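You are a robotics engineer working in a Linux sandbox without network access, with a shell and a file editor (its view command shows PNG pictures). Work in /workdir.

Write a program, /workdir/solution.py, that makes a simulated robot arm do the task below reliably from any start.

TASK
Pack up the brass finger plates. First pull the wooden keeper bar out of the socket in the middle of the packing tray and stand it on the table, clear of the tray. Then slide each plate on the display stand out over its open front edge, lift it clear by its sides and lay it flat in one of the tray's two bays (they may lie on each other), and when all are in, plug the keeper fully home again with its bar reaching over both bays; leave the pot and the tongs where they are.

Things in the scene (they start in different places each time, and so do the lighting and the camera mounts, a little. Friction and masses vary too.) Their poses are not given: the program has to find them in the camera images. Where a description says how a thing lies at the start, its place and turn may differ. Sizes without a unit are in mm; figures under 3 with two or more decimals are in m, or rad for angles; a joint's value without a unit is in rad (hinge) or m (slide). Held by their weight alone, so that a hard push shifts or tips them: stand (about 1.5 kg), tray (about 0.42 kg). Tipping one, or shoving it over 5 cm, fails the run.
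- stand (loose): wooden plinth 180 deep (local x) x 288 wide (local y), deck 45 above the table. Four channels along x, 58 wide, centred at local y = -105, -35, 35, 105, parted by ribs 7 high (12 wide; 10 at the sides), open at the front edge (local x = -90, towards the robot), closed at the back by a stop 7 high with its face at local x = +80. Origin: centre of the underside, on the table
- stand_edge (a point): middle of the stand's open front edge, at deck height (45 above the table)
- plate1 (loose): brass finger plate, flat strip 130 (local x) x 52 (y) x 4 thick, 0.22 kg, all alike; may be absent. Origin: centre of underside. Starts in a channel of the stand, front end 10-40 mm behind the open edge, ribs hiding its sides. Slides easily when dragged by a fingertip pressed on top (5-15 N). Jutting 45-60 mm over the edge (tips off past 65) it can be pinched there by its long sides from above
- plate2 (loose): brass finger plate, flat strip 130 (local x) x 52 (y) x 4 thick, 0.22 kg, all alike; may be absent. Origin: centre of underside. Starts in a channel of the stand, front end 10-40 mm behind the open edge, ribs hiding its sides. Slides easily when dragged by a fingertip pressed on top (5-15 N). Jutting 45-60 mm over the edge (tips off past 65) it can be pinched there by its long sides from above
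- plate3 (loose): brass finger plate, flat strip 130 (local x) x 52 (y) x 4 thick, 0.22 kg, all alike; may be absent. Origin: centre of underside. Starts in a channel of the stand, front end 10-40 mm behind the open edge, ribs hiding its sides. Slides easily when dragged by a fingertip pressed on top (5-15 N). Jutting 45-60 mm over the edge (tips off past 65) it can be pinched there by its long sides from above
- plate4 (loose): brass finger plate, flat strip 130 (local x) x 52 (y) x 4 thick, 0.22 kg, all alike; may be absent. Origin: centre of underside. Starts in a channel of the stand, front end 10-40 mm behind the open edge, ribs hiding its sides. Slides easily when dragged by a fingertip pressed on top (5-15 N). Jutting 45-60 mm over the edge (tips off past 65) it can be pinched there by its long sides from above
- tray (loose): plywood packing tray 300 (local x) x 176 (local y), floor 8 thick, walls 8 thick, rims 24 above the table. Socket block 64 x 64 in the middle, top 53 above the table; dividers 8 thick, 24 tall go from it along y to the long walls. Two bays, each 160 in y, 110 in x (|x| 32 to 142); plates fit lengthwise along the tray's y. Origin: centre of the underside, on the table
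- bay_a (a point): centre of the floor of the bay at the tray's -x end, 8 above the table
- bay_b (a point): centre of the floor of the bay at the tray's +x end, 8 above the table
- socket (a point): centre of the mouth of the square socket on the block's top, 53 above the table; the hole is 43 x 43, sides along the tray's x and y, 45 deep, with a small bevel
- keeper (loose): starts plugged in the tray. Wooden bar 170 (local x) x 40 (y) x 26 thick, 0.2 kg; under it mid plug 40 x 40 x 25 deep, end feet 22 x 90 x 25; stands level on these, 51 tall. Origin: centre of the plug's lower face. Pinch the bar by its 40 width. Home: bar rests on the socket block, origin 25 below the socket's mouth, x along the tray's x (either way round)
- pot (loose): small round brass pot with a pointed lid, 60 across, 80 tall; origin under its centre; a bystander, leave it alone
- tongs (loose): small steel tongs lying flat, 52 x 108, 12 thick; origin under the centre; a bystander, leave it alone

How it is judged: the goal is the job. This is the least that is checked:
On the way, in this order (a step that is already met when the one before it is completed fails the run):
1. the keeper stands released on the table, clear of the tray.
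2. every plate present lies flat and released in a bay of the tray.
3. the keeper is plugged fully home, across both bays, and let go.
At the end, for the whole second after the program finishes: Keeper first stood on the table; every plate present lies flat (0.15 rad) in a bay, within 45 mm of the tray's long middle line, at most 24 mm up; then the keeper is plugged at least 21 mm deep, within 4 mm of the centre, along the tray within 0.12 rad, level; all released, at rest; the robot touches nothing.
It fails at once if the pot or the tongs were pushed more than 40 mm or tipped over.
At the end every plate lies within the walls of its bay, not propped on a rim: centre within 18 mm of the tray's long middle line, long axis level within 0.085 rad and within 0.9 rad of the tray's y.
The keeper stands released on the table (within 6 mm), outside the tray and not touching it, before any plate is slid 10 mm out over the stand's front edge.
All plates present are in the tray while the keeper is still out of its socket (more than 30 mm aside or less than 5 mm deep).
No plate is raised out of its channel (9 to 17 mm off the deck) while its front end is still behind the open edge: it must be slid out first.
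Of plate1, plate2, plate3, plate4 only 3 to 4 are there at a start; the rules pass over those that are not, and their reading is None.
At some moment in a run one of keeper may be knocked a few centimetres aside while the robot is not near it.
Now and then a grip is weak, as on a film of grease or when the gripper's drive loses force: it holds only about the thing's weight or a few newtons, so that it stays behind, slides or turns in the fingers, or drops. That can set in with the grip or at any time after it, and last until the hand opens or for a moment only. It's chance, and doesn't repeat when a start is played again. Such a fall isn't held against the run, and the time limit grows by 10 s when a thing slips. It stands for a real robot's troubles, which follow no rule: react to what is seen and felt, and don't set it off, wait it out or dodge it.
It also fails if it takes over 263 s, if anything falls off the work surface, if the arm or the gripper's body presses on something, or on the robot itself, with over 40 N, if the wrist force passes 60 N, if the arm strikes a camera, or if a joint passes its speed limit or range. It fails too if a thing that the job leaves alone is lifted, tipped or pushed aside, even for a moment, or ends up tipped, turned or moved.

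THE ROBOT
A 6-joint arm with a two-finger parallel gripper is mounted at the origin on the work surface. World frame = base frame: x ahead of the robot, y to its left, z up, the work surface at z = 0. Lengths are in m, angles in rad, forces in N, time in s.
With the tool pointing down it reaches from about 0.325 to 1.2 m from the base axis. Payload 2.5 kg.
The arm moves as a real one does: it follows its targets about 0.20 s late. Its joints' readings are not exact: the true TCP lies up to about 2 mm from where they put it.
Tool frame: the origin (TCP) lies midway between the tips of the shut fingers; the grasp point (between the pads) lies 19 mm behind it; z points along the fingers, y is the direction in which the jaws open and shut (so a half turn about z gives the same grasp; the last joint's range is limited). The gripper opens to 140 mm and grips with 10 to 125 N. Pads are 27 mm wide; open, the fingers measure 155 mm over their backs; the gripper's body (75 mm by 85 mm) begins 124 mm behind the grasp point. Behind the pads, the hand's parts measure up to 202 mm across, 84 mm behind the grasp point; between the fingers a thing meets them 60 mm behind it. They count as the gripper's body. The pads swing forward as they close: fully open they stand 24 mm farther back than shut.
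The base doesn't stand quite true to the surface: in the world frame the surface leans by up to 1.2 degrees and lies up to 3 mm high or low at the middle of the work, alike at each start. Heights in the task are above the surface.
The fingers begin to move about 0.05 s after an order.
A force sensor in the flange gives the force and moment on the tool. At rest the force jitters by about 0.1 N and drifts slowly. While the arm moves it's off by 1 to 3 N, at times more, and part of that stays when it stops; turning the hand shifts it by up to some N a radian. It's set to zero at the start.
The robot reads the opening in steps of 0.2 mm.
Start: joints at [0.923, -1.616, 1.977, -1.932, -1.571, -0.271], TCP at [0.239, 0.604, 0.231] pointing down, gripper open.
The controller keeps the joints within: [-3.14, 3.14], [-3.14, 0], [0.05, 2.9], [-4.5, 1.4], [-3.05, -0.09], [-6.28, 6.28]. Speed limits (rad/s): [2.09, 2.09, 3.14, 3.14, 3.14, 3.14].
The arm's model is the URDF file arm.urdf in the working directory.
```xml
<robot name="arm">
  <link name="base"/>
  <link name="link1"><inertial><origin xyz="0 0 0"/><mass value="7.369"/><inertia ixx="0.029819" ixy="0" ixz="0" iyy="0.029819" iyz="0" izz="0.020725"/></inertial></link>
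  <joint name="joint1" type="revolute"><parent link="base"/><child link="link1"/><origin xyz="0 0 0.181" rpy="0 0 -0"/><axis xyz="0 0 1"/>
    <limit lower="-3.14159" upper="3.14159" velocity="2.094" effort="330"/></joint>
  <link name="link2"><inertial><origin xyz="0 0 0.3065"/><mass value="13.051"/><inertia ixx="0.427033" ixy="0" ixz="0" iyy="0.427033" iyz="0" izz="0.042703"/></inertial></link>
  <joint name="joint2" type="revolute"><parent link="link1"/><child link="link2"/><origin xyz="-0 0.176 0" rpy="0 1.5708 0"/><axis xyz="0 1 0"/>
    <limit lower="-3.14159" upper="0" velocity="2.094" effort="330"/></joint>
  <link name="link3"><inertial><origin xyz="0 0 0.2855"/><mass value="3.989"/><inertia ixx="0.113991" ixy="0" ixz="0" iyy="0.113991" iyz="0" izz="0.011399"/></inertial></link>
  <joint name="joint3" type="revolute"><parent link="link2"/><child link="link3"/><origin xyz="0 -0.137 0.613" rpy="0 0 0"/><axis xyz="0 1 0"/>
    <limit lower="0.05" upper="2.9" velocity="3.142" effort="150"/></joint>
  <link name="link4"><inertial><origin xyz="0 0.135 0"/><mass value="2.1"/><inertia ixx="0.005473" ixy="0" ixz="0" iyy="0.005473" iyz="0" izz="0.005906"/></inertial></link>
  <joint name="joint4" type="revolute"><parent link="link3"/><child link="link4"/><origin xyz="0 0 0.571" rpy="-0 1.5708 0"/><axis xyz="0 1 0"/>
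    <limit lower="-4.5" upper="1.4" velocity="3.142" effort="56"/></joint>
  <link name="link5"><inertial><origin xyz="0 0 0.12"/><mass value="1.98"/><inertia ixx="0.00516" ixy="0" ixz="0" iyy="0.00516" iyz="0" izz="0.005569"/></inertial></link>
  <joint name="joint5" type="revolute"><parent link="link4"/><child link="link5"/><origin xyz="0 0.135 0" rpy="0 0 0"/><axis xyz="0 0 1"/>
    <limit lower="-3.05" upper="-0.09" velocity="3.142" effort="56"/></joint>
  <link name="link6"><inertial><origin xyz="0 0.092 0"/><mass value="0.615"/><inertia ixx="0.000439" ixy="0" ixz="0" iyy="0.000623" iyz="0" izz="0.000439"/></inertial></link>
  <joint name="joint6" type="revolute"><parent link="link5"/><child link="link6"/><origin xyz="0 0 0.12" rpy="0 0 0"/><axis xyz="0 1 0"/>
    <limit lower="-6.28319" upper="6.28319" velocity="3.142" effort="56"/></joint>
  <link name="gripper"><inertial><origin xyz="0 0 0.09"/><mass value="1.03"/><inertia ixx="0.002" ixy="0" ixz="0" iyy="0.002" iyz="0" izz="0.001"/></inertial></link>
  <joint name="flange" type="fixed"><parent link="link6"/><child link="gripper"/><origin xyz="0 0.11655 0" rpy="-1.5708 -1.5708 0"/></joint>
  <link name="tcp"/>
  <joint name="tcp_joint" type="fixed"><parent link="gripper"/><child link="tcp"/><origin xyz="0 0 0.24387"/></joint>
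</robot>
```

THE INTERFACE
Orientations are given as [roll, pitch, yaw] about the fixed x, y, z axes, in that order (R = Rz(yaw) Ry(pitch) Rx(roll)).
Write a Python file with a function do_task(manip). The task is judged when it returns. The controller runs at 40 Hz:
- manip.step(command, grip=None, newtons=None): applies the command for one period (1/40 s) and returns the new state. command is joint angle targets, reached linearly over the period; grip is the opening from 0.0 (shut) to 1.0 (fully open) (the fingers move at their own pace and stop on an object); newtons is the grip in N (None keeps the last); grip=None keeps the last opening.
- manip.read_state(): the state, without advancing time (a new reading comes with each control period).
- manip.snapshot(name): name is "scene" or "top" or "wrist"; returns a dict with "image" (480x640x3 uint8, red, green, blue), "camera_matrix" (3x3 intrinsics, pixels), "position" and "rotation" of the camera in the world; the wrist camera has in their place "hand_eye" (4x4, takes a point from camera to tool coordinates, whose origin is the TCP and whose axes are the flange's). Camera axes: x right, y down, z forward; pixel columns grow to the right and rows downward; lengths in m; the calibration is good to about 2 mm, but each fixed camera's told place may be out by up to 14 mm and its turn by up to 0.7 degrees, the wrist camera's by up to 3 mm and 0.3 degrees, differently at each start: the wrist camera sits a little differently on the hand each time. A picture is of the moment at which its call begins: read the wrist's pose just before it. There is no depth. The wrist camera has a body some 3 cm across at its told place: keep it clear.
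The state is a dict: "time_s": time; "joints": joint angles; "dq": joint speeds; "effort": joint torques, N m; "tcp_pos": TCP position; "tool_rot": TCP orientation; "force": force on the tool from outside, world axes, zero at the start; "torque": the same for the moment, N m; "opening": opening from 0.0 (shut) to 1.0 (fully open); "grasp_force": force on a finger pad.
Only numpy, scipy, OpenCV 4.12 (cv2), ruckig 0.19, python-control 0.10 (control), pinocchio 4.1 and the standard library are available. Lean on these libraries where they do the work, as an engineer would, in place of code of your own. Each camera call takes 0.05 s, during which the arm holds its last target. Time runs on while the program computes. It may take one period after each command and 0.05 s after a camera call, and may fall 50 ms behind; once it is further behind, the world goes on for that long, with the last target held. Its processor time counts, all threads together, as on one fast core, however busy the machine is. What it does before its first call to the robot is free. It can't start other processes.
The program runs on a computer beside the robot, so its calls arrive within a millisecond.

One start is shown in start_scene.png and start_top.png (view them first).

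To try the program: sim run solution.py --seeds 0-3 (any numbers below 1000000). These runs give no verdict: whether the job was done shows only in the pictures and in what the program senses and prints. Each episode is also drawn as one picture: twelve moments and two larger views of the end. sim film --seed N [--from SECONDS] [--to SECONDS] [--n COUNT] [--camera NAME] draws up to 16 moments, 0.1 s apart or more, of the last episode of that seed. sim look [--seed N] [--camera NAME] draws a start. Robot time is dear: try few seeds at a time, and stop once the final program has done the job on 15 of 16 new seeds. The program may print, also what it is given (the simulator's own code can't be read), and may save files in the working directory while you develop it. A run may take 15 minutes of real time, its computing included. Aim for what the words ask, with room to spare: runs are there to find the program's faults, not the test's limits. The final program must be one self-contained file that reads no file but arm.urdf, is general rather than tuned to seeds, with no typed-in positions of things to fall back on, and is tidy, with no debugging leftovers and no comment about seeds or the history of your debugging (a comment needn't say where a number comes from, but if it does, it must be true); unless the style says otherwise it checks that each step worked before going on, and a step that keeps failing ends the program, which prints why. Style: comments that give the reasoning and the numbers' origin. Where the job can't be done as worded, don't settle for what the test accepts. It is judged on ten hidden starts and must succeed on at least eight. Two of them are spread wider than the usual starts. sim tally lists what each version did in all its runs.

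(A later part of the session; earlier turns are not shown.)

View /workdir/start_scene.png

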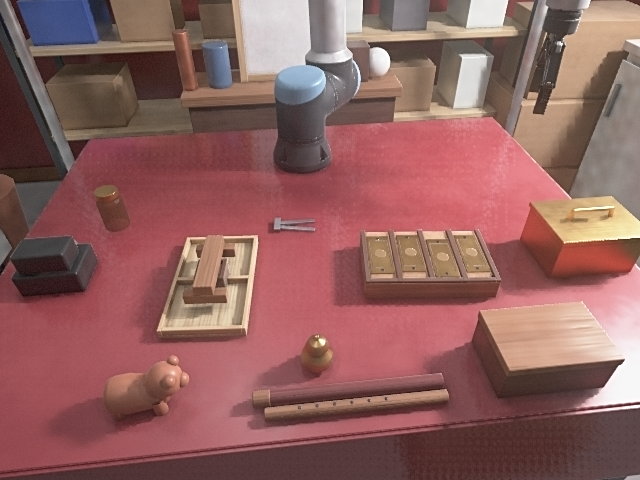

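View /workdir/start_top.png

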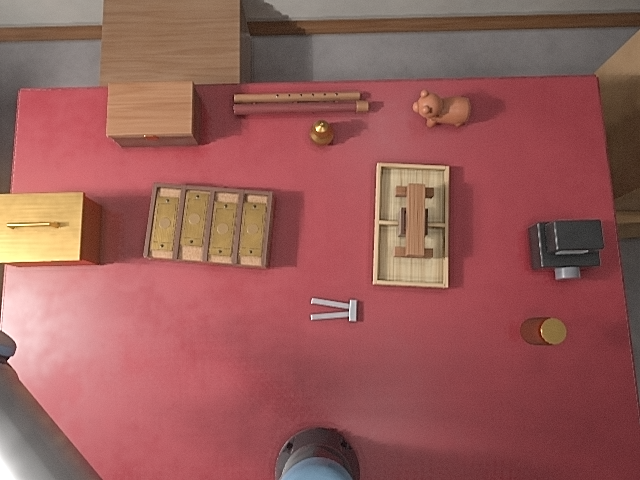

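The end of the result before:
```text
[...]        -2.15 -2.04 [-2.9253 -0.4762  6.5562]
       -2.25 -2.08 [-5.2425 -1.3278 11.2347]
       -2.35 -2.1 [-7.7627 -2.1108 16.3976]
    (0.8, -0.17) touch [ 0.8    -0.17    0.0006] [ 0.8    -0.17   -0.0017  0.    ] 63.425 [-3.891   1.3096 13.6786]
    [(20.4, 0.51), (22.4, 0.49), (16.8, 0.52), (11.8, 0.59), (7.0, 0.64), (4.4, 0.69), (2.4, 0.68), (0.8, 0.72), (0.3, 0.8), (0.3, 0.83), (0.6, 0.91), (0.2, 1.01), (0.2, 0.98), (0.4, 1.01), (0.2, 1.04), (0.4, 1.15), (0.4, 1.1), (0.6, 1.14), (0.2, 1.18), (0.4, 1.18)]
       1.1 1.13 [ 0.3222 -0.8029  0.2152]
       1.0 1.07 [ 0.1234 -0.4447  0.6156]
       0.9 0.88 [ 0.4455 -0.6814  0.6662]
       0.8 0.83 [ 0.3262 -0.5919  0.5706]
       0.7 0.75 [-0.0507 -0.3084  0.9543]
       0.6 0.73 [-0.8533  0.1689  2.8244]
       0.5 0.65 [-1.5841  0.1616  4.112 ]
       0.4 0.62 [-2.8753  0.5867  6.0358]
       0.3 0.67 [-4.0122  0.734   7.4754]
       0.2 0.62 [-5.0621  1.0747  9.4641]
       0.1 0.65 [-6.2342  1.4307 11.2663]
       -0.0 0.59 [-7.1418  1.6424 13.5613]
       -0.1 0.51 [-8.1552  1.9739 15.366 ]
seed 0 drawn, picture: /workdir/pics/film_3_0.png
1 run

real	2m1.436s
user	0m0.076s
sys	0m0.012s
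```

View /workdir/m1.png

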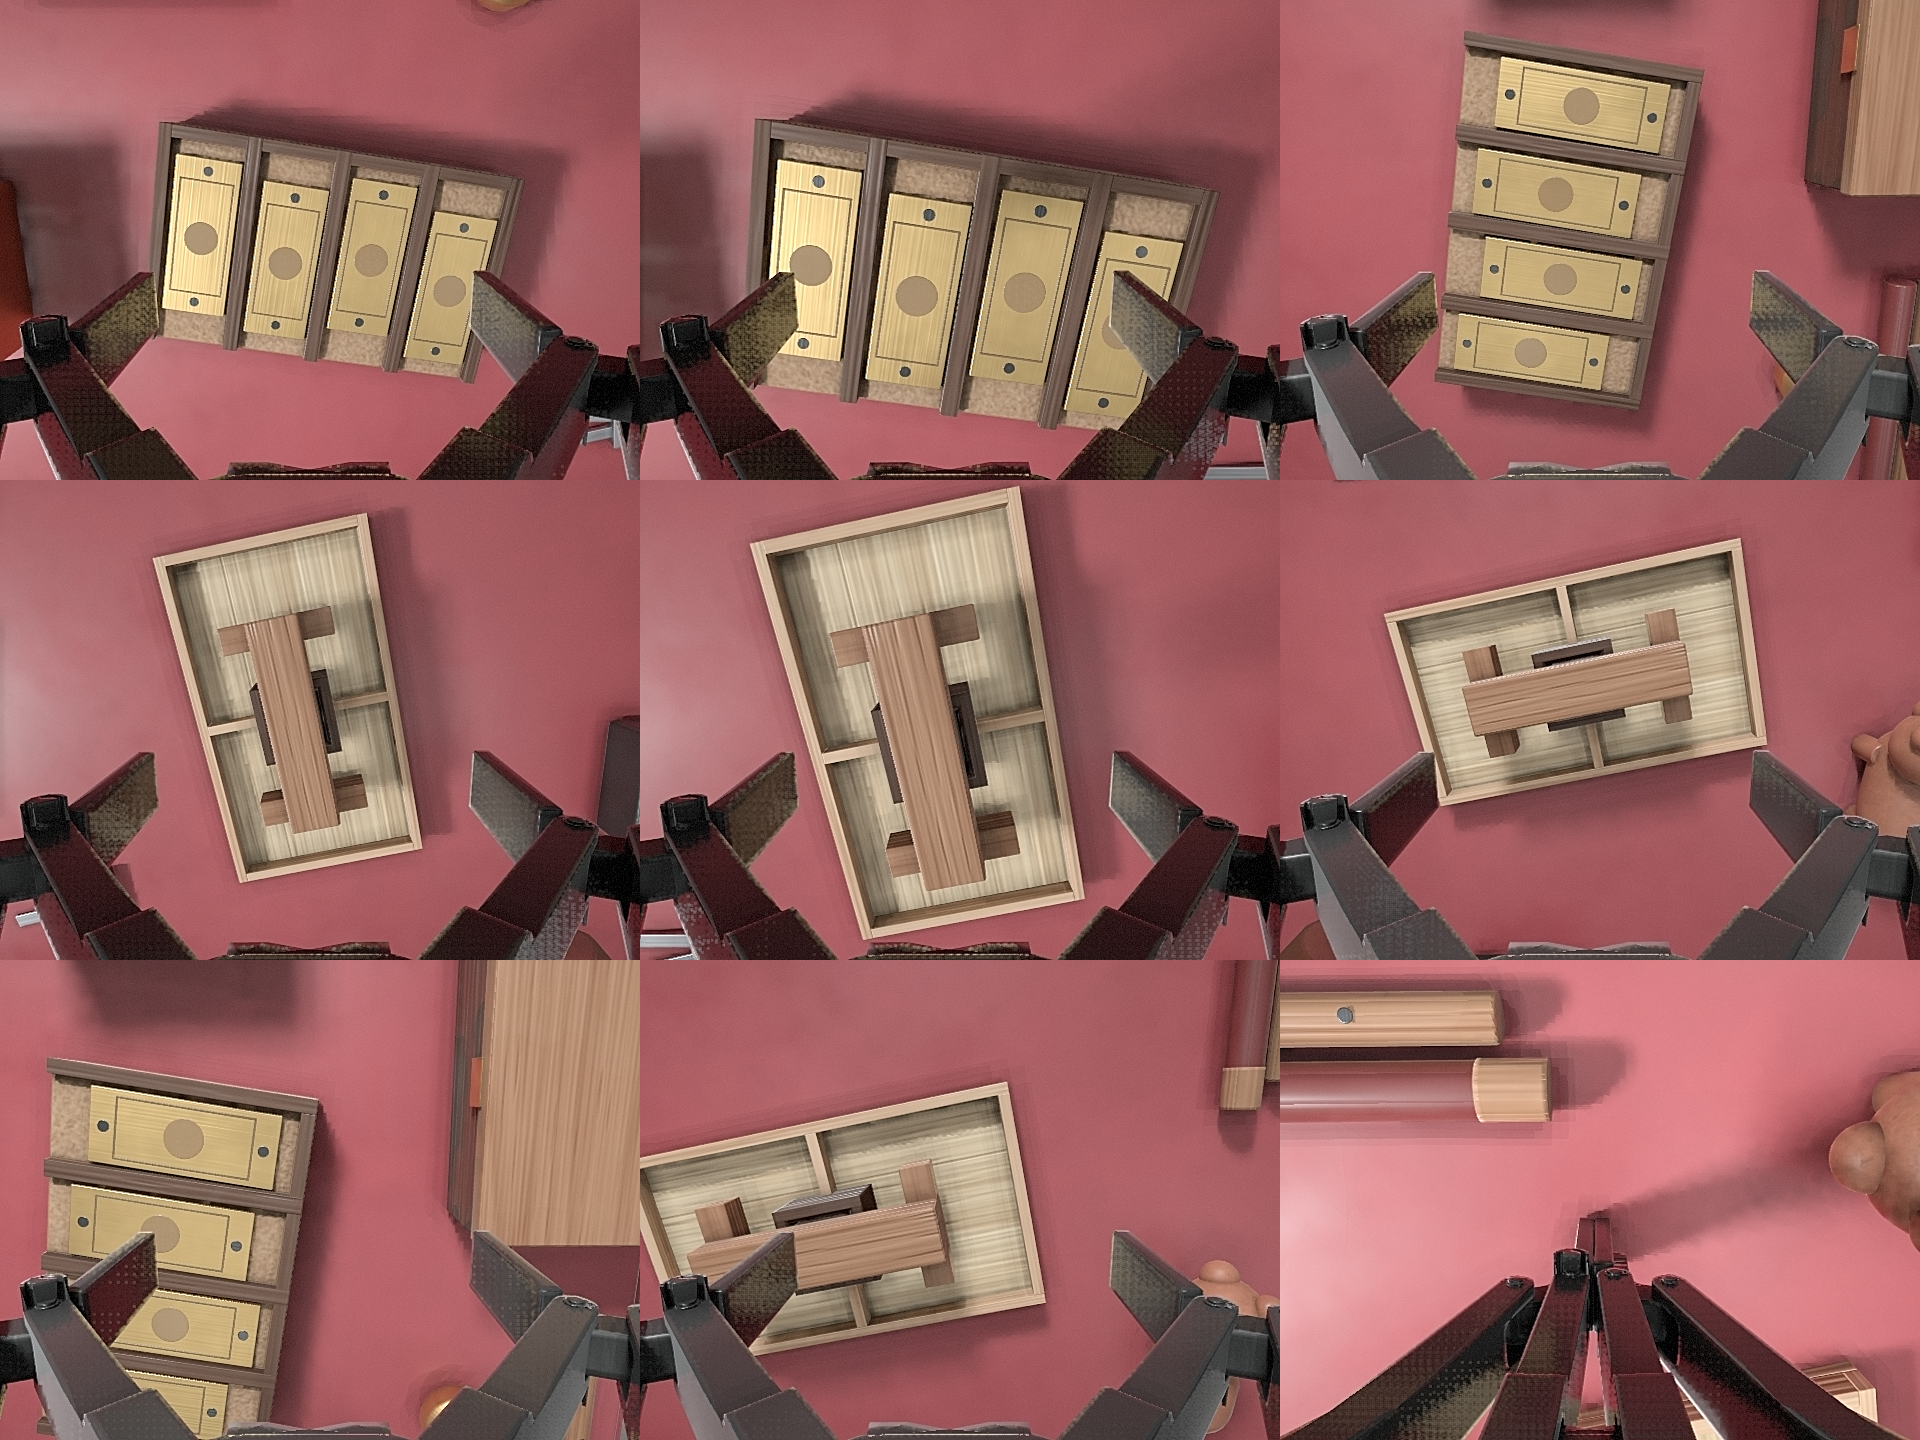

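```bash
cd /workdir; cat > vis.py <<'E'
import cv2
import numpy as np
import pinocchio as pin
from scipy.ndimage import map_coordinates
from scipy.optimize import least_squares
from scipy.spatial.transform import Rotation

MM = 1e-3
inv = np.linalg.inv

# ---------------------------------------------------------------- geometry

def pose(x=0.0, y=0.0, z=0.0, roll=0.0, pitch=0.0, yaw=0.0):
    T = np.eye(4)
    T[:3, :3] = pin.rpy.rpyToMatrix(float(roll), float(pitch), float(yaw))
    T[:3, 3] = x, y, z
    return T


def coords(T):
    """The inverse of pose(): x, y, z, roll, pitch, yaw."""
    return np.r_[T[:3, 3], pin.rpy.matrixToRpy(np.ascontiguousarray(T[:3, :3]))]


def apply(T, points):
    return np.asarray(points) @ T[:3, :3].T + T[:3, 3]


def wrap(angle, period=2 * np.pi):
    return (angle + period / 2) % period - period / 2


class Shape:
    """A thing made of boxes, with the edges of their top faces sampled for the cameras."""

    def __init__(self, boxes, face, circles=()):
        """boxes: (x0, x1, y0, y1, z0, z1) in mm. face: height of the most telling edges.
        circles: (x, radius) of round marks on that face."""
        boxes = np.array(boxes, float) * MM
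        self.lo, self.hi, self.face = boxes[:, 0::2], boxes[:, 1::2], face * MM
        points, normals = [], []
        for x0, x1, y0, y1, _, z in boxes:
            corners = np.array([[x0, y0, z], [x1, y0, z], [x1, y1, z], [x0, y1, z]])
            for a, b in zip(corners, np.roll(corners, -1, axis=0)):
                length = np.linalg.norm(b - a)
                count = max(1, int(length / (3 * MM)))
                points += [a + (b - a) * (i + 0.5) / count for i in range(count)]
                normals += [np.cross((b - a) / length, [0, 0, 1])] * count
        points, normals = np.array(points), np.array(normals)
        # Where two boxes abut or one covers the other, there is no edge to be seen.
        real = ~(self.contains(points + 0.5 * MM * (normals - [0, 0, 1]))
                 | self.contains(points - 0.5 * MM * (normals - [0, 0, 1])))
        self.points, self.normals = points[real], normals[real]
        for x, radius in circles:
            angles = np.linspace(0, 2 * np.pi, int(2 * radius) + 2, endpoint=False)
            ring = np.c_[np.cos(angles), np.sin(angles), 0 * angles]
            self.points = np.r_[self.points, (ring * radius + [x, 0, face]) * MM]
            self.normals = np.r_[self.normals, ring]
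        self.radius = np.linalg.norm(self.points[:, :2], axis=1).max()

    def contains(self, points, margin=0.0):
        p = np.asarray(points)[:, None]
        return ((p > self.lo - margin) & (p < self.hi + margin)).all(axis=2).any(axis=1)

    def hides(self, points, eye):
        """Which of the points a box screens from the eye (slab test, in the thing's frame)."""
        ray = eye - points
        ray = ray / np.linalg.norm(ray, axis=1, keepdims=True) + 1e-9
        a = (self.lo - points[:, None]) / ray[:, None]
        b = (self.hi - points[:, None]) / ray[:, None]
        enter, leave = np.minimum(a, b).max(axis=2), np.maximum(a, b).min(axis=2)
        return (leave > np.maximum(enter, 0.5 * MM)).any(axis=1)


STAND = Shape([(-90, 90, -144, 144, 0, 45), (80, 90, -144, 144, 45, 52),
               (-90, 90, -144, -134, 45, 52), (-90, 90, 134, 144, 45, 52)]
              + [(-90, 90, y - 6, y + 6, 45, 52) for y in (-70, 0, 70)], face=52)
TRAY = Shape([(-150, 150, -88, 88, 0, 8), (-32, 32, -32, 32, 8, 53), (-4, 4, -88, 88, 8, 24),
              (-150, 150, -88, -80, 8, 24), (-150, 150, 80, 88, 8, 24),
              (-150, -142, -88, 88, 8, 24), (142, 150, -88, 88, 8, 24)], face=24)
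KEEPER = Shape([(-85, 85, -20, 20, 25, 51), (-20, 20, -20, 20, 0, 25),
                (-85, -63, -45, 45, 0, 25), (63, 85, -45, 45, 0, 25)], face=51)
PLATE = Shape([(-65, 65, -26, 26, 0, 4)], face=4, circles=[(0, 14), (-55, 4), (55, 4)])

# ---------------------------------------------------------------- vision

class View:
    """One picture. Its camera stands at mount @ offset (hand and hand-eye, for the wrist)."""

    def __init__(self, image, K, mount, offset):
        self.K, self.mount, self.offset = np.array(K), mount, offset
        self.lab = cv2.cvtColor(image, cv2.COLOR_RGB2Lab).astype(np.float32)
        self.smooth = cv2.GaussianBlur(self.lab, (0, 0), 0.8)

    @property
    def camera(self):
        return self.mount @ self.offset

    def project(self, points, camera=None):
        p = apply(inv(self.camera if camera is None else camera), points) @ self.K.T
        return p[:, :2] / p[:, 2:]

    def plan(self, corner, size, z, cell):
        """The picture laid on the level plane z: pixel (row j, column i) is corner + cell * (i, j)."""
        grid = np.array([[cell, 0, corner[0]], [0, cell, corner[1]], [0, 0, z], [0, 0, 1]])
        H = self.K @ inv(self.camera)[:3] @ grid
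        return cv2.warpPerspective(self.smooth, H, size, borderMode=cv2.BORDER_REPLICATE,
                                   flags=cv2.INTER_LINEAR | cv2.WARP_INVERSE_MAP)

    def search(self, shape, centre, reach, z, yaws, cell, count=1):
        """Level poses at height z, within reach of centre, whose outline best fits the picture."""
        half = int(shape.radius / cell) + 2
        n = 2 * (int(reach / cell) + half) + 1
        corner = np.asarray(centre[:2]) - cell * (n // 2)
        plan = self.plan(corner, (n, n), z + shape.face, cell)
        gx, gy = (cv2.Sobel(plan, cv2.CV_32F, *d, scale=1 / 8) for d in ((1, 0), (0, 1)))
        # Edge directions as doubled angles, so it doesn't matter which side is brighter; the
        # strength saturates at about 4 grey levels a cell, so glints can't outvote faint edges.
        energy = (gx * gx + gy * gy).sum(axis=2) + 4.0 ** 2
        field = np.dstack([(gx * gx - gy * gy).sum(axis=2) / energy, 2 * (gx * gy).sum(axis=2) / energy])
        field = cv2.GaussianBlur(field, (0, 0), 0.7)
        on_face = np.isclose(shape.points[:, 2], shape.face)
        found = []
        for yaw in yaws:
            turn = pose(yaw=yaw)
            i, j, _ = np.rint(apply(turn, shape.points[on_face]) / cell + half).astype(int).T
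            nx, ny, _ = apply(turn, shape.normals[on_face]).T
            template = np.zeros((2 * half + 1, 2 * half + 1, 2), np.float32)
            np.add.at(template, (j, i), np.c_[nx * nx - ny * ny, 2 * nx * ny] / len(i))
            score = cv2.matchTemplate(field, template, cv2.TM_CCORR)
            for _ in range(count):
                _, best, _, at = cv2.minMaxLoc(score)
                found.append((best, *(corner + cell * (np.array(at) + half)), yaw))
                cv2.circle(score, at, int(15 * MM / cell), -1.0, -1)
        distinct = []
        for _, x, y, yaw in sorted(found, reverse=True):
            if all(np.hypot(x - u, y - v) > 15 * MM or abs(wrap(yaw - w, np.pi)) > 0.3 for u, v, w in distinct):
                distinct.append((x, y, yaw))
        return [pose(x, y, z, yaw=yaw) for x, y, yaw in distinct[:count]]

    def match(self, shape, T, reach, others=()):
        """Pair the shape's visible edge points with edges within reach pixels across them.

        Returns the points, their normals in the picture, the pixels found, and the share
        of the visible points that have an edge within a pixel."""
        eye, world = self.camera[:3, 3], apply(T, shape.points)
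        at = self.project(world)
        along = self.project(world + MM * np.cross(shape.normals, [0, 0, 1]) @ T[:3, :3].T) - at
        normal = along[:, ::-1] * [1, -1] / np.linalg.norm(along, axis=1, keepdims=True)
        seen = ((at > 6) & (at < np.array(self.lab.shape[1::-1]) - 7)).all(axis=1)
        for other, place in [(shape, T), *others]:
            seen &= ~other.hides(apply(inv(place), world), apply(inv(place), eye))
        if seen.sum() < 20:
            return np.zeros((0, 3)), np.zeros((0, 2)), np.zeros((0, 2)), 0.0
        at, normal = at[seen], normal[seen]
        steps = np.arange(-reach - 1, reach + 1.01, 0.5)
        grid = (at[:, None] + steps[:, None] * normal[:, None]).astype(np.float32)
        tangent = (normal[:, None, ::-1] * [1, -1]).astype(np.float32)
        profile = sum(cv2.remap(self.smooth, grid + k * tangent, None, cv2.INTER_CUBIC) for k in (-1, 0, 1)) / 3
        slope = np.linalg.norm(profile[:, 2:] - profile[:, :-2], axis=2)
        left, mid, right = slope[:, :-2], slope[:, 1:-1], slope[:, 2:]
        steps = steps[2:-2]
        # A peak of 3 grey levels a pixel is above the noise; near peaks beat far ones.
        merit = np.where((mid > left) & (mid >= right) & (mid > 3), mid, 0) * np.exp(-(steps / reach) ** 2 * 1.5)
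        pick = np.arange(len(at)), merit.argmax(axis=1)
        good = merit[pick] > 0
        bend = np.minimum(left[pick] - 2 * mid[pick] + right[pick], -1e-6)
        shift = steps[pick[1]] + 0.25 * (left[pick] - right[pick]) / bend
        return (shape.points[seen][good], normal[good], (at + shift[:, None] * normal)[good],
                np.mean(good & (np.abs(shift) < 1.0)))

    def misfit(self, pairs, T, camera=None):
        points, normal, pixels, _ = pairs
        return ((self.project(apply(T, points), camera) - pixels) * normal).sum(axis=1)


LEVEL, FREE = [0, 1, 5], [0, 1, 2, 3, 4, 5]


def nudge(T, axes, amounts):
    step = np.zeros(6)
    step[axes] = amounts
    return T @ pose(*step)


def refine(views, shape, T, axes, others=(), reaches=(5, 3, 2)):
    """Fit the pose along the given axes to the edges in the views; returns it and its support."""
    for reach in reaches:
        pairs = [view.match(shape, T, reach, others) for view in views]
        if sum(len(p[0]) for p in pairs) < 20:
            return T, 0.0
        fit = least_squares(
            lambda d: np.concatenate([v.misfit(p, nudge(T, axes, d)) for v, p in zip(views, pairs)]),
            np.zeros(len(axes)), loss="cauchy", f_scale=reach / 4, x_scale="jac", max_nfev=8)
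        T = nudge(T, axes, fit.x)
    return T, float(np.mean([view.match(shape, T, 2, others)[3] for view in views]))
E
cat > dbg.py <<'E'
import cv2,numpy as np
def draw(im,v,items,s=1):
    im=cv2.resize(np.ascontiguousarray(im[...,::-1]),None,fx=s,fy=s,interpolation=cv2.INTER_CUBIC)
    for sh,T in items:
        for p in v.project(sh.points@T[:3,:3].T+T[:3,3]):
            cv2.circle(im,tuple(np.rint((p+.5)*s-.5).astype(int).tolist()),1 if s>1 else 0,(255,255,0),-1)
    return im
def mont(ims,c,f):
    ims=list(ims)
    while len(ims)%c: ims.append(ims[0]*0)
    cv2.imwrite(f,np.vstack([np.hstack(ims[i:i+c]) for i in range(0,len(ims),c)]))
E
cat > t1.py <<'E'
from vis import *
from dbg import *
import pickle,time
np.set_printoptions(precision=4,suppress=True,linewidth=150)
log,sh=pickle.load(open('data/p1.pkl','rb'))
W=pose(0,0,-0.0059-.4*.0133+.4*.0061,0.0061,-0.0133,0)
top=sh[0][2]
ims=[]
for k in [1,2,3,4]+list(range(7,19)):
    im=cv2.imread(f'pics/look_{k}.png')[...,::-1].copy()
    v=View(im,top['camera_matrix'],inv(W),pose(*top['position'],*top['rotation']))
    t=time.time();it=[]
    for S in (STAND,TRAY):
        c=v.search(S,(.6,0),.5,0,np.radians(np.arange(-60,61,4)),3*MM,count=3)
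        r=[refine([v],S,T,LEVEL,reaches=(3,2)) for T in c]
        print(k,coords(r[0][0]),[round(x[1],2) for x in r],time.time()-t);it.append((S,r[0][0]))
    ims.append(draw(im,v,it)[120:380,80:560])
    if k==1:P=dict(it)
mont(ims,4,'m1.png')
ims=[]
for i in range(2,12):
    n,s,d=sh[i]
    v=View(d['image'],d['camera_matrix'],inv(W)@pose(*s['tcp_pos'],*s['tool_rot']),np.array(d['hand_eye']))
    S=STAND if i<7 else TRAY;t=time.time()
    T=v.search(S,P[S][:3,3],.04,0,coords(P[S])[5]+np.arange(-4,5)*.015,1.5*MM)[0]
    o=[(KEEPER,T@pose(z=.028))] if S is TRAY else []
    T,q=refine([v],S,T,LEVEL,o);T2,q2=refine([v],S,T,FREE,o);it=[(S,T2)]
    print(i,coords(T)[[0,1,5]],round(q,2),coords(T2),round(q2,2),time.time()-t)
    if S is TRAY:
        K,q=refine([v],KEEPER,T2@pose(z=.028),LEVEL);it.append((KEEPER,K));print('    keeper',coords(inv(T2)@K),q)
    else:
        for y in (-.105,-.035,.035,.105):
            c=v.search(PLATE,apply(T2,[0,y,0]),.025,.045,[coords(T2)[5]],1*MM)[0]
            K,q=refine([v],PLATE,c,LEVEL);it.append((PLATE,K));print('    plate',coords(inv(T2)@K),q)
    ims.append(draw(d['image'],v,it,2))
mont([ims[i] for i in (1,2,6,9)],2,'m2.png')
E
python3 t1.py
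```

View /workdir/m1.png

View /workdir/m2.png

```text
1 [ 0.5823  0.2458  0.      0.      0.     -0.18  ] [0.93, 0.73, 0.75] 2.1610281467437744
1 [ 0.5751 -0.2425  0.      0.     -0.      0.1787] [0.82, 0.62, 0.58] 4.4891197681427
2 [ 0.5492 -0.2556  0.      0.     -0.      0.1974] [0.66, 0.59, 0.48] 1.9650495052337646
2 [ 0.5543  0.2545  0.      0.      0.     -0.004 ] [0.57, 0.53, 0.55] 3.692552328109741
3 [ 0.5621  0.241   0.      0.      0.     -0.1957] [0.77, 0.53, 0.62] 1.9561645984649658
3 [ 0.5556 -0.239   0.      0.      0.     -0.2538] [0.83, 0.73, 0.68] 3.634582757949829
4 [ 0.5668 -0.2768  0.      0.     -0.      0.1029] [0.71, 0.67, 0.61] 1.7326436042785645
4 [ 0.5992  0.2295  0.      0.     -0.      0.0655] [0.96, 0.78, 0.53] 3.363909959793091
7 [ 0.5481  0.2783  0.      0.      0.     -0.4436] [0.61, 0.52, 0.47] 1.6797065734863281
7 [ 0.4862 -0.1614  0.      0.      0.     -0.1895] [0.84, 0.73, 0.66] 3.354309558868408
8 [ 0.5491 -0.2538  0.      0.      0.     -0.0898] [0.66, 0.49, 0.59] 1.696690559387207
8 [ 0.5816  0.2583  0.      0.      0.     -0.2297] [0.94, 0.72, 0.82] 3.3453707695007324
9 [ 0.4613 -0.1916  0.      0.     -0.      0.0476] [0.79, 0.62, 0.66] 1.9789869785308838
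9 [ 0.4967  0.3577  0.      0.     -0.      0.2122] [0.96, 0.93, 0.67] 4.154770135879517
10 [ 0.5442 -0.2625  0.      0.      0.     -0.1467] [0.83, 0.66, 0.47] 1.7005200386047363
10 [ 0.5759  0.2359  0.      0.     -0.      0.1188] [0.95, 0.7, 0.74] 3.3366448879241943
11 [ 0.602  -0.1827  0.      0.     -0.      0.4277] [0.74, 0.68, 0.52] 1.5725266933441162
11 [ 0.4728  0.2014  0.      0.      0.     -0.2416] [0.95, 0.53, 0.75] 3.1949260234832764
12 [ 0.5523  0.2253  0.      0.     -0.      0.0433] [0.6, 0.55, 0.51] 1.5383193492889404
12 [ 0.5395 -0.2578  0.      0.     -0.      0.1085] [0.72, 0.66, 0.53] 3.2211661338806152
13 [ 0.6086  0.2459  0.      0.      0.     -0.1071] [0.64, 0.71, 0.44] 1.6920497417449951
13 [ 0.5731 -0.2441  0.      0.      0.     -0.1297] [0.84, 0.68, 0.52] 3.3472793102264404
14 [ 0.5414  0.2209  0.      0.      0.     -0.2117] [0.64, 0.62, 0.49] 1.8659355640411377
14 [ 0.5409 -0.2541  0.      0.      0.     -0.19  ] [0.83, 0.75, 0.63] 3.7523114681243896
15 [ 0.5395 -0.2126  0.      0.     -0.      0.0007] [0.74, 0.48, 0.58] 1.785369634628296
15 [ 0.4619  0.3628  0.      0.      0.     -0.2132] [0.95, 0.82, 0.8] 3.882847547531128
16 [ 0.5497 -0.2417  0.      0.      0.     -0.1274] [0.56, 0.48, 0.58] 2.0081827640533447
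16 [ 0.5847  0.2501  0.      0.      0.     -0.2483] [0.94, 0.53, 0.76] 3.985300064086914
17 [ 0.5772 -0.2475  0.      0.     -0.      0.1106] [0.69, 0.56, 0.63] 1.8998486995697021
17 [ 0.6026  0.2449  0.      0.     -0.      0.0809] [0.96, 0.76, 0.74] 3.5731594562530518
18 [ 0.5845 -0.261   0.      0.      0.     -0.0632] [0.63, 0.36, 0.62] 1.604109764099121
18 [ 0.572   0.2068  0.      0.     -0.      0.0099] [0.81, 0.74, 0.55] 3.393101453781128
2 [ 0.5687  0.2414 -0.154 ] 0.88 [ 0.5687  0.2414  0.0005  0.0017  0.0028 -0.1544] 0.88 0.5215518474578857
    plate [-0.0106 -0.1057  0.0447 -0.0017 -0.0028 -0.0036] 0.9058823529411765
    plate [ 0.0057 -0.036   0.0446 -0.0017 -0.0028 -0.0048] 0.9705882352941176
    plate [-0.0076  0.0338  0.0445 -0.0017 -0.0028 -0.0081] 0.9823529411764705
    plate [ 0.0028  0.1044  0.0444 -0.0017 -0.0028 -0.0061] 1.0
3 [ 0.5686  0.241  -0.1547] 0.84 [ 0.5687  0.2411  0.0007  0.0041  0.0014 -0.1551] 0.89 0.34529972076416016
    plate [-0.0104 -0.1057  0.0447 -0.0041 -0.0014 -0.0012] 0.8176470588235294
    plate [ 0.0057 -0.0359  0.0444 -0.0041 -0.0014 -0.0037] 0.9529411764705882
    plate [-0.0076  0.0338  0.0441 -0.004  -0.0014 -0.0073] 0.9823529411764705
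    plate [ 0.0027  0.1045  0.0438 -0.0041 -0.0014 -0.0045] 0.9647058823529412
4 [ 0.5711  0.2391 -0.1538] 0.94 [ 0.5709  0.2392  0.0006 -0.0056  0.0071 -0.1541] 0.94 0.3693709373474121
    plate [-0.0107 -0.1063  0.0438  0.0056 -0.0071 -0.0016] 0.9823529411764705
    plate [ 0.0056 -0.0362  0.0443  0.0056 -0.0071 -0.0036] 0.9823529411764705
    plate [-0.0076  0.0337  0.0446  0.0056 -0.007  -0.0082] 0.9823529411764705
    plate [ 0.0029  0.1041  0.045   0.0056 -0.007  -0.0067] 0.9823529411764705
5 [ 0.5735  0.2413 -0.1549] 0.93 [ 0.5731  0.2412  0.0006 -0.0044  0.0083 -0.1551] 0.93 0.4575822353363037
    plate [-0.0107 -0.106   0.0438  0.0044 -0.0083 -0.0021] 0.9823529411764705
    plate [ 0.0055 -0.036   0.0443  0.0044 -0.0083 -0.0031] 0.9882352941176471
    plate [-0.0078  0.0338  0.0445  0.0045 -0.0082 -0.0063] 0.9941176470588236
    plate [ 0.0026  0.1042  0.0449  0.0045 -0.0083 -0.004 ] 0.9823529411764705
6 [ 0.5722  0.238  -0.1547] 0.7 [ 0.5718  0.2383  0.0015 -0.003   0.0098 -0.1549] 0.76 0.4013395309448242
    plate [ 0.0148 -0.0929  0.0434  0.0029 -0.0098  0.0033] 0.4647058823529412
    plate [ 0.0053 -0.0369  0.0435  0.0029 -0.0098  0.0018] 0.8117647058823529
    plate [-0.0079  0.0334  0.0436  0.003  -0.0098 -0.0087] 0.8647058823529412
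    plate [ 0.0025  0.1041  0.0439  0.003  -0.0098 -0.0045] 0.9588235294117647
7 [ 0.5651 -0.2435  0.1999] 0.94 [ 0.5652 -0.2435  0.0012  0.0096  0.0013  0.1995] 0.97 0.33223485946655273
    keeper [-0.0001 -0.      0.028   0.      0.     -0.0026] 0.8942731277533039
8 [ 0.5653 -0.244   0.2008] 0.85 [ 0.5654 -0.2439  0.0012  0.0087  0.0016  0.1996] 0.96 0.3370521068572998
    keeper [-0.0002  0.      0.028   0.      0.     -0.0013] 0.7566371681415929
9 [ 0.5674 -0.2458  0.2008] 0.95 [ 0.5673 -0.2456  0.0011  0.0039  0.0078  0.2   ] 0.99 0.3267042636871338
    keeper [-0.0002  0.0006  0.028   0.      0.     -0.0025] 0.8378378378378378
10 [ 0.5694 -0.2437  0.2   ] 0.98 [ 0.5694 -0.2437  0.0009 -0.001   0.0012  0.2001] 0.98 0.32408761978149414
    keeper [ 0.0001  0.0006  0.028   0.      0.     -0.0022] 0.8608695652173913
11 [ 0.5685 -0.2467  0.2004] 0.85 [ 0.5684 -0.2465  0.0018  0.0024  0.0082  0.1999] 0.89 0.39937567710876465
    keeper [-0.0002 -0.0009  0.028  -0.      0.      0.0051] 0.6153846153846154
```

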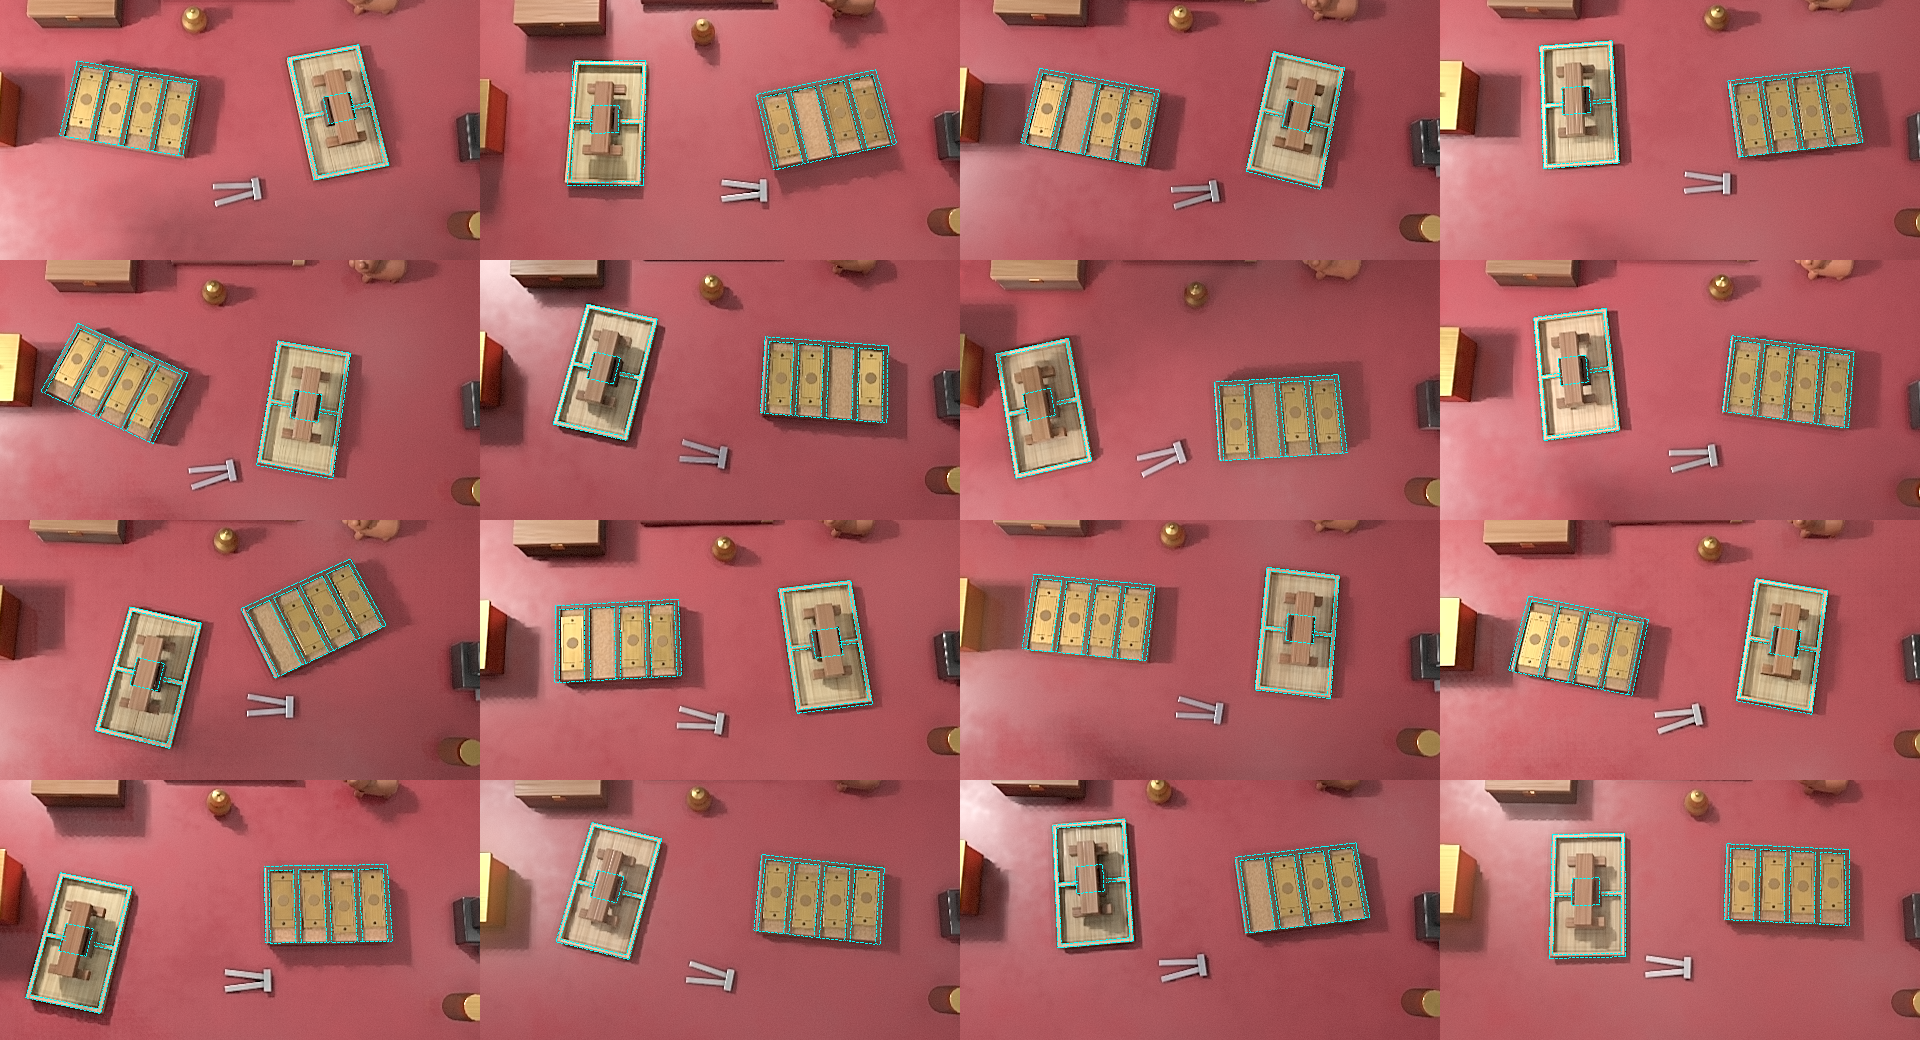

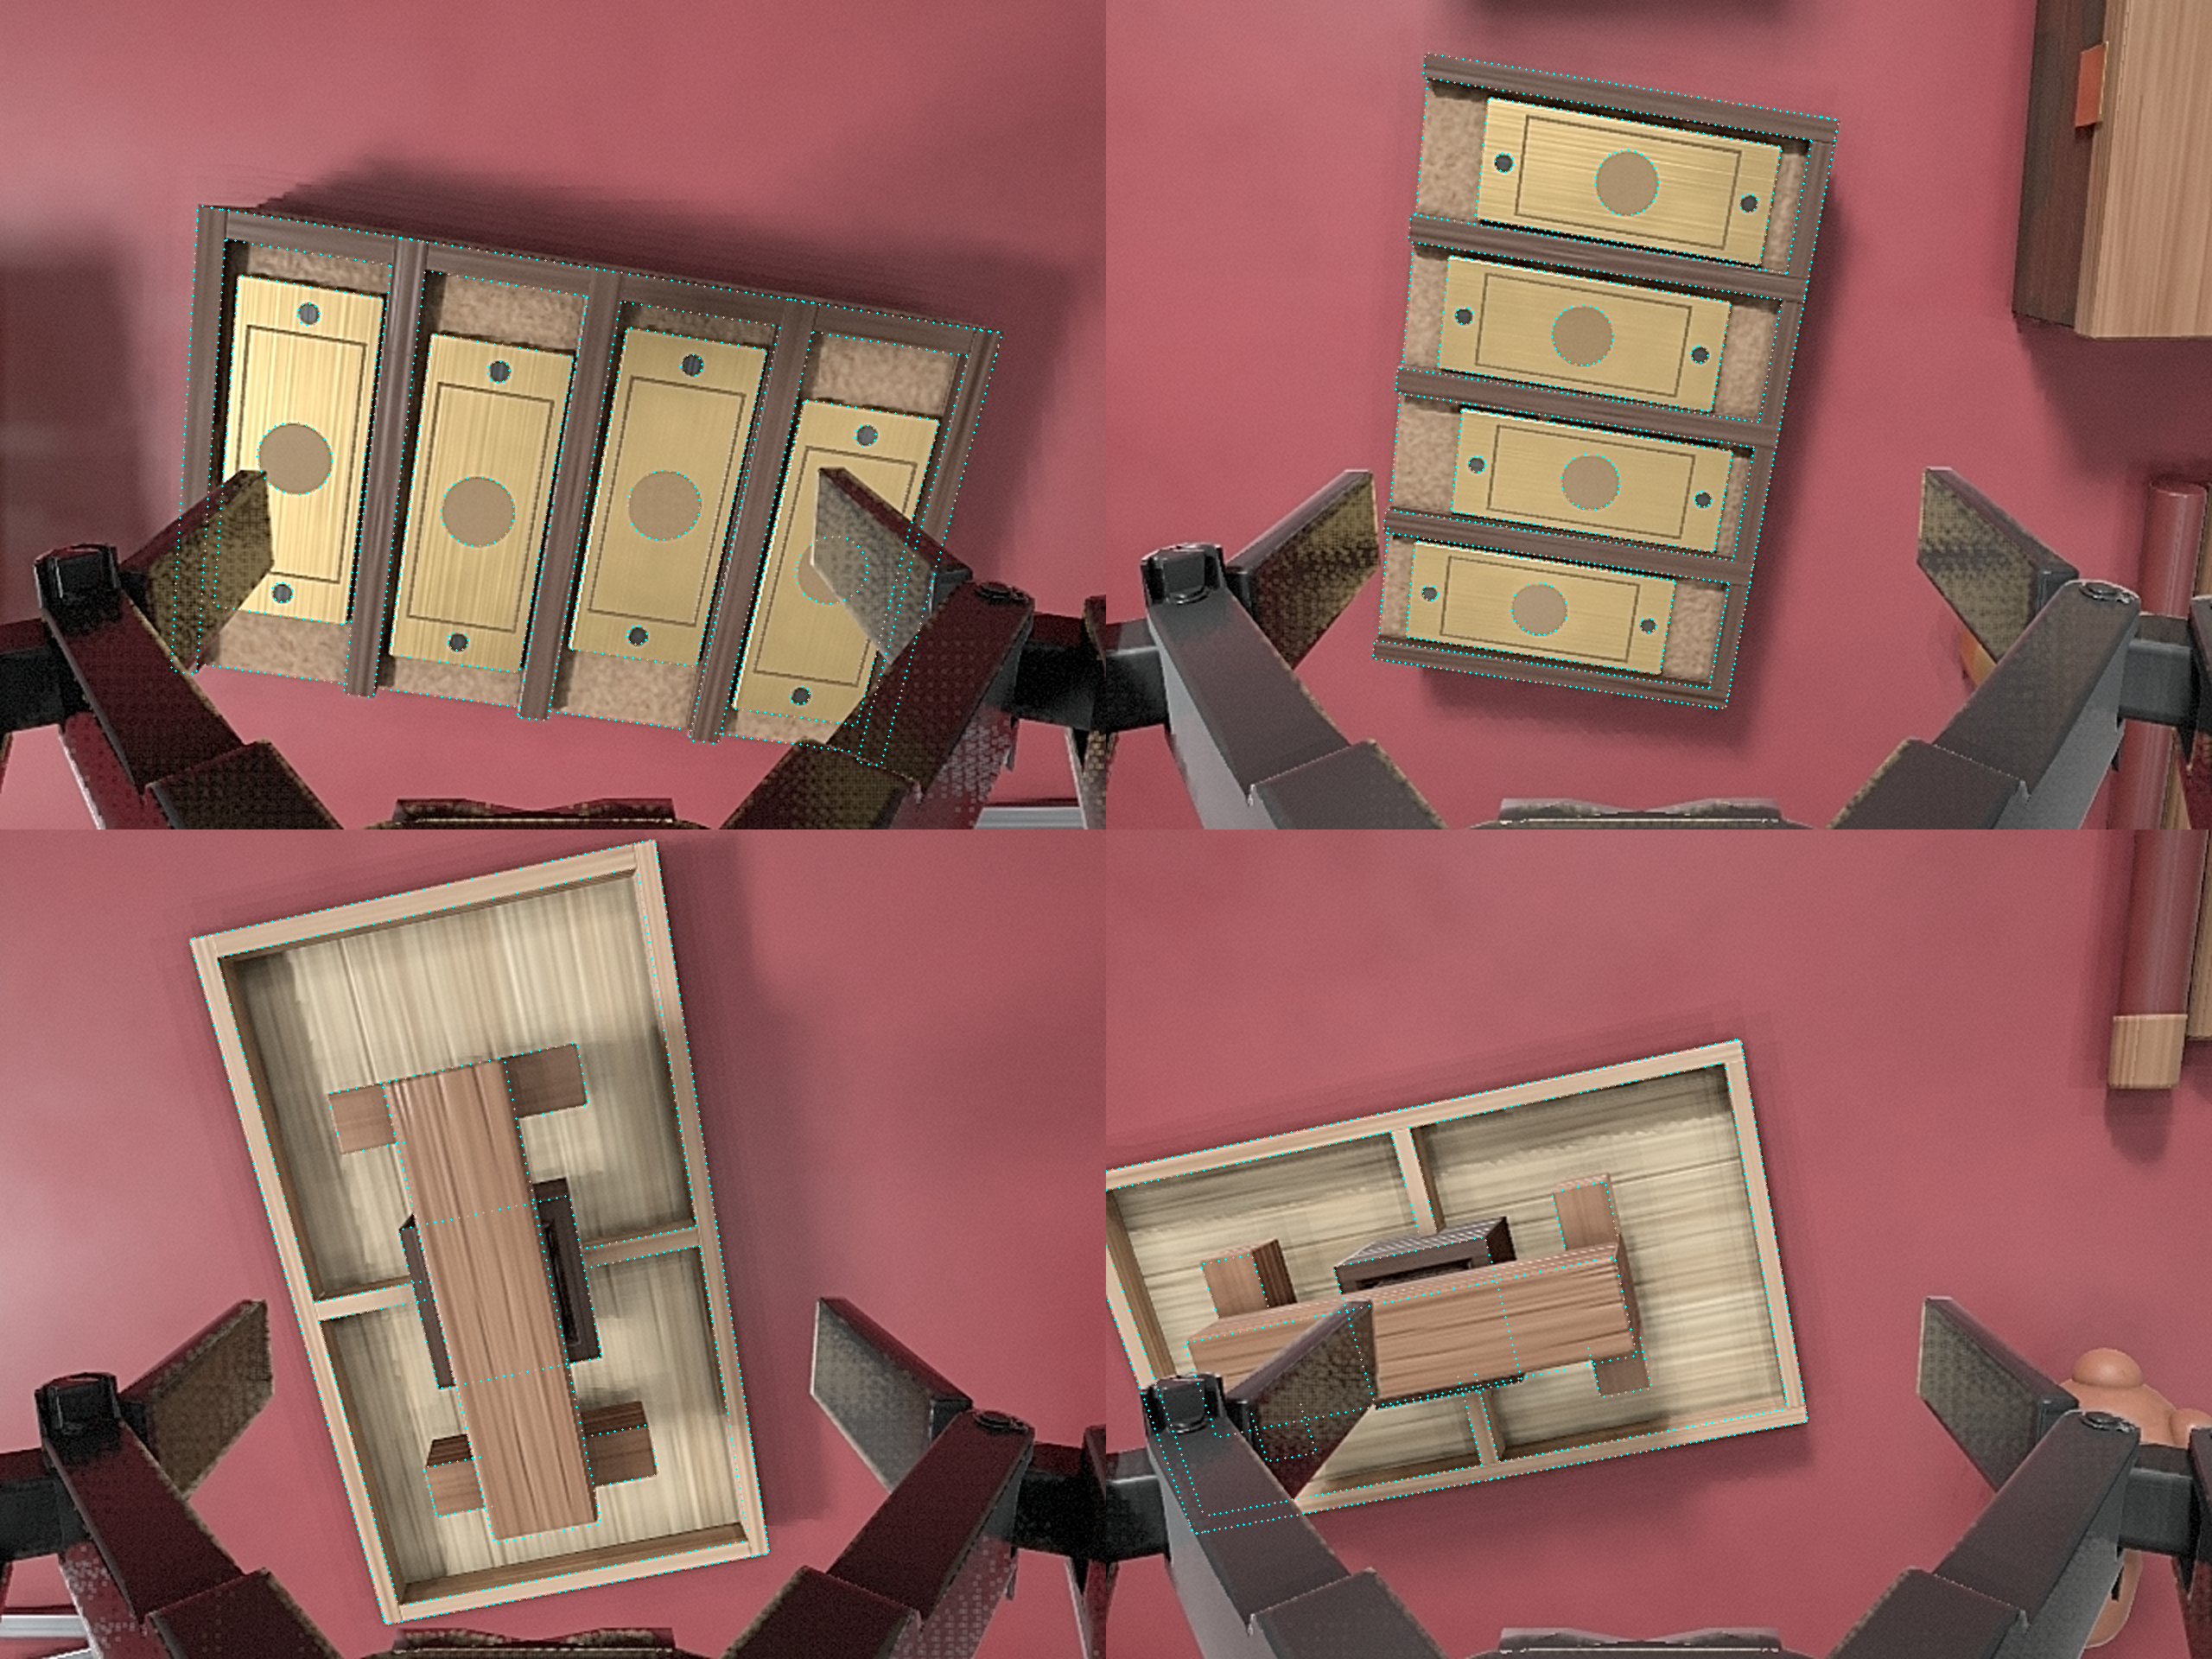

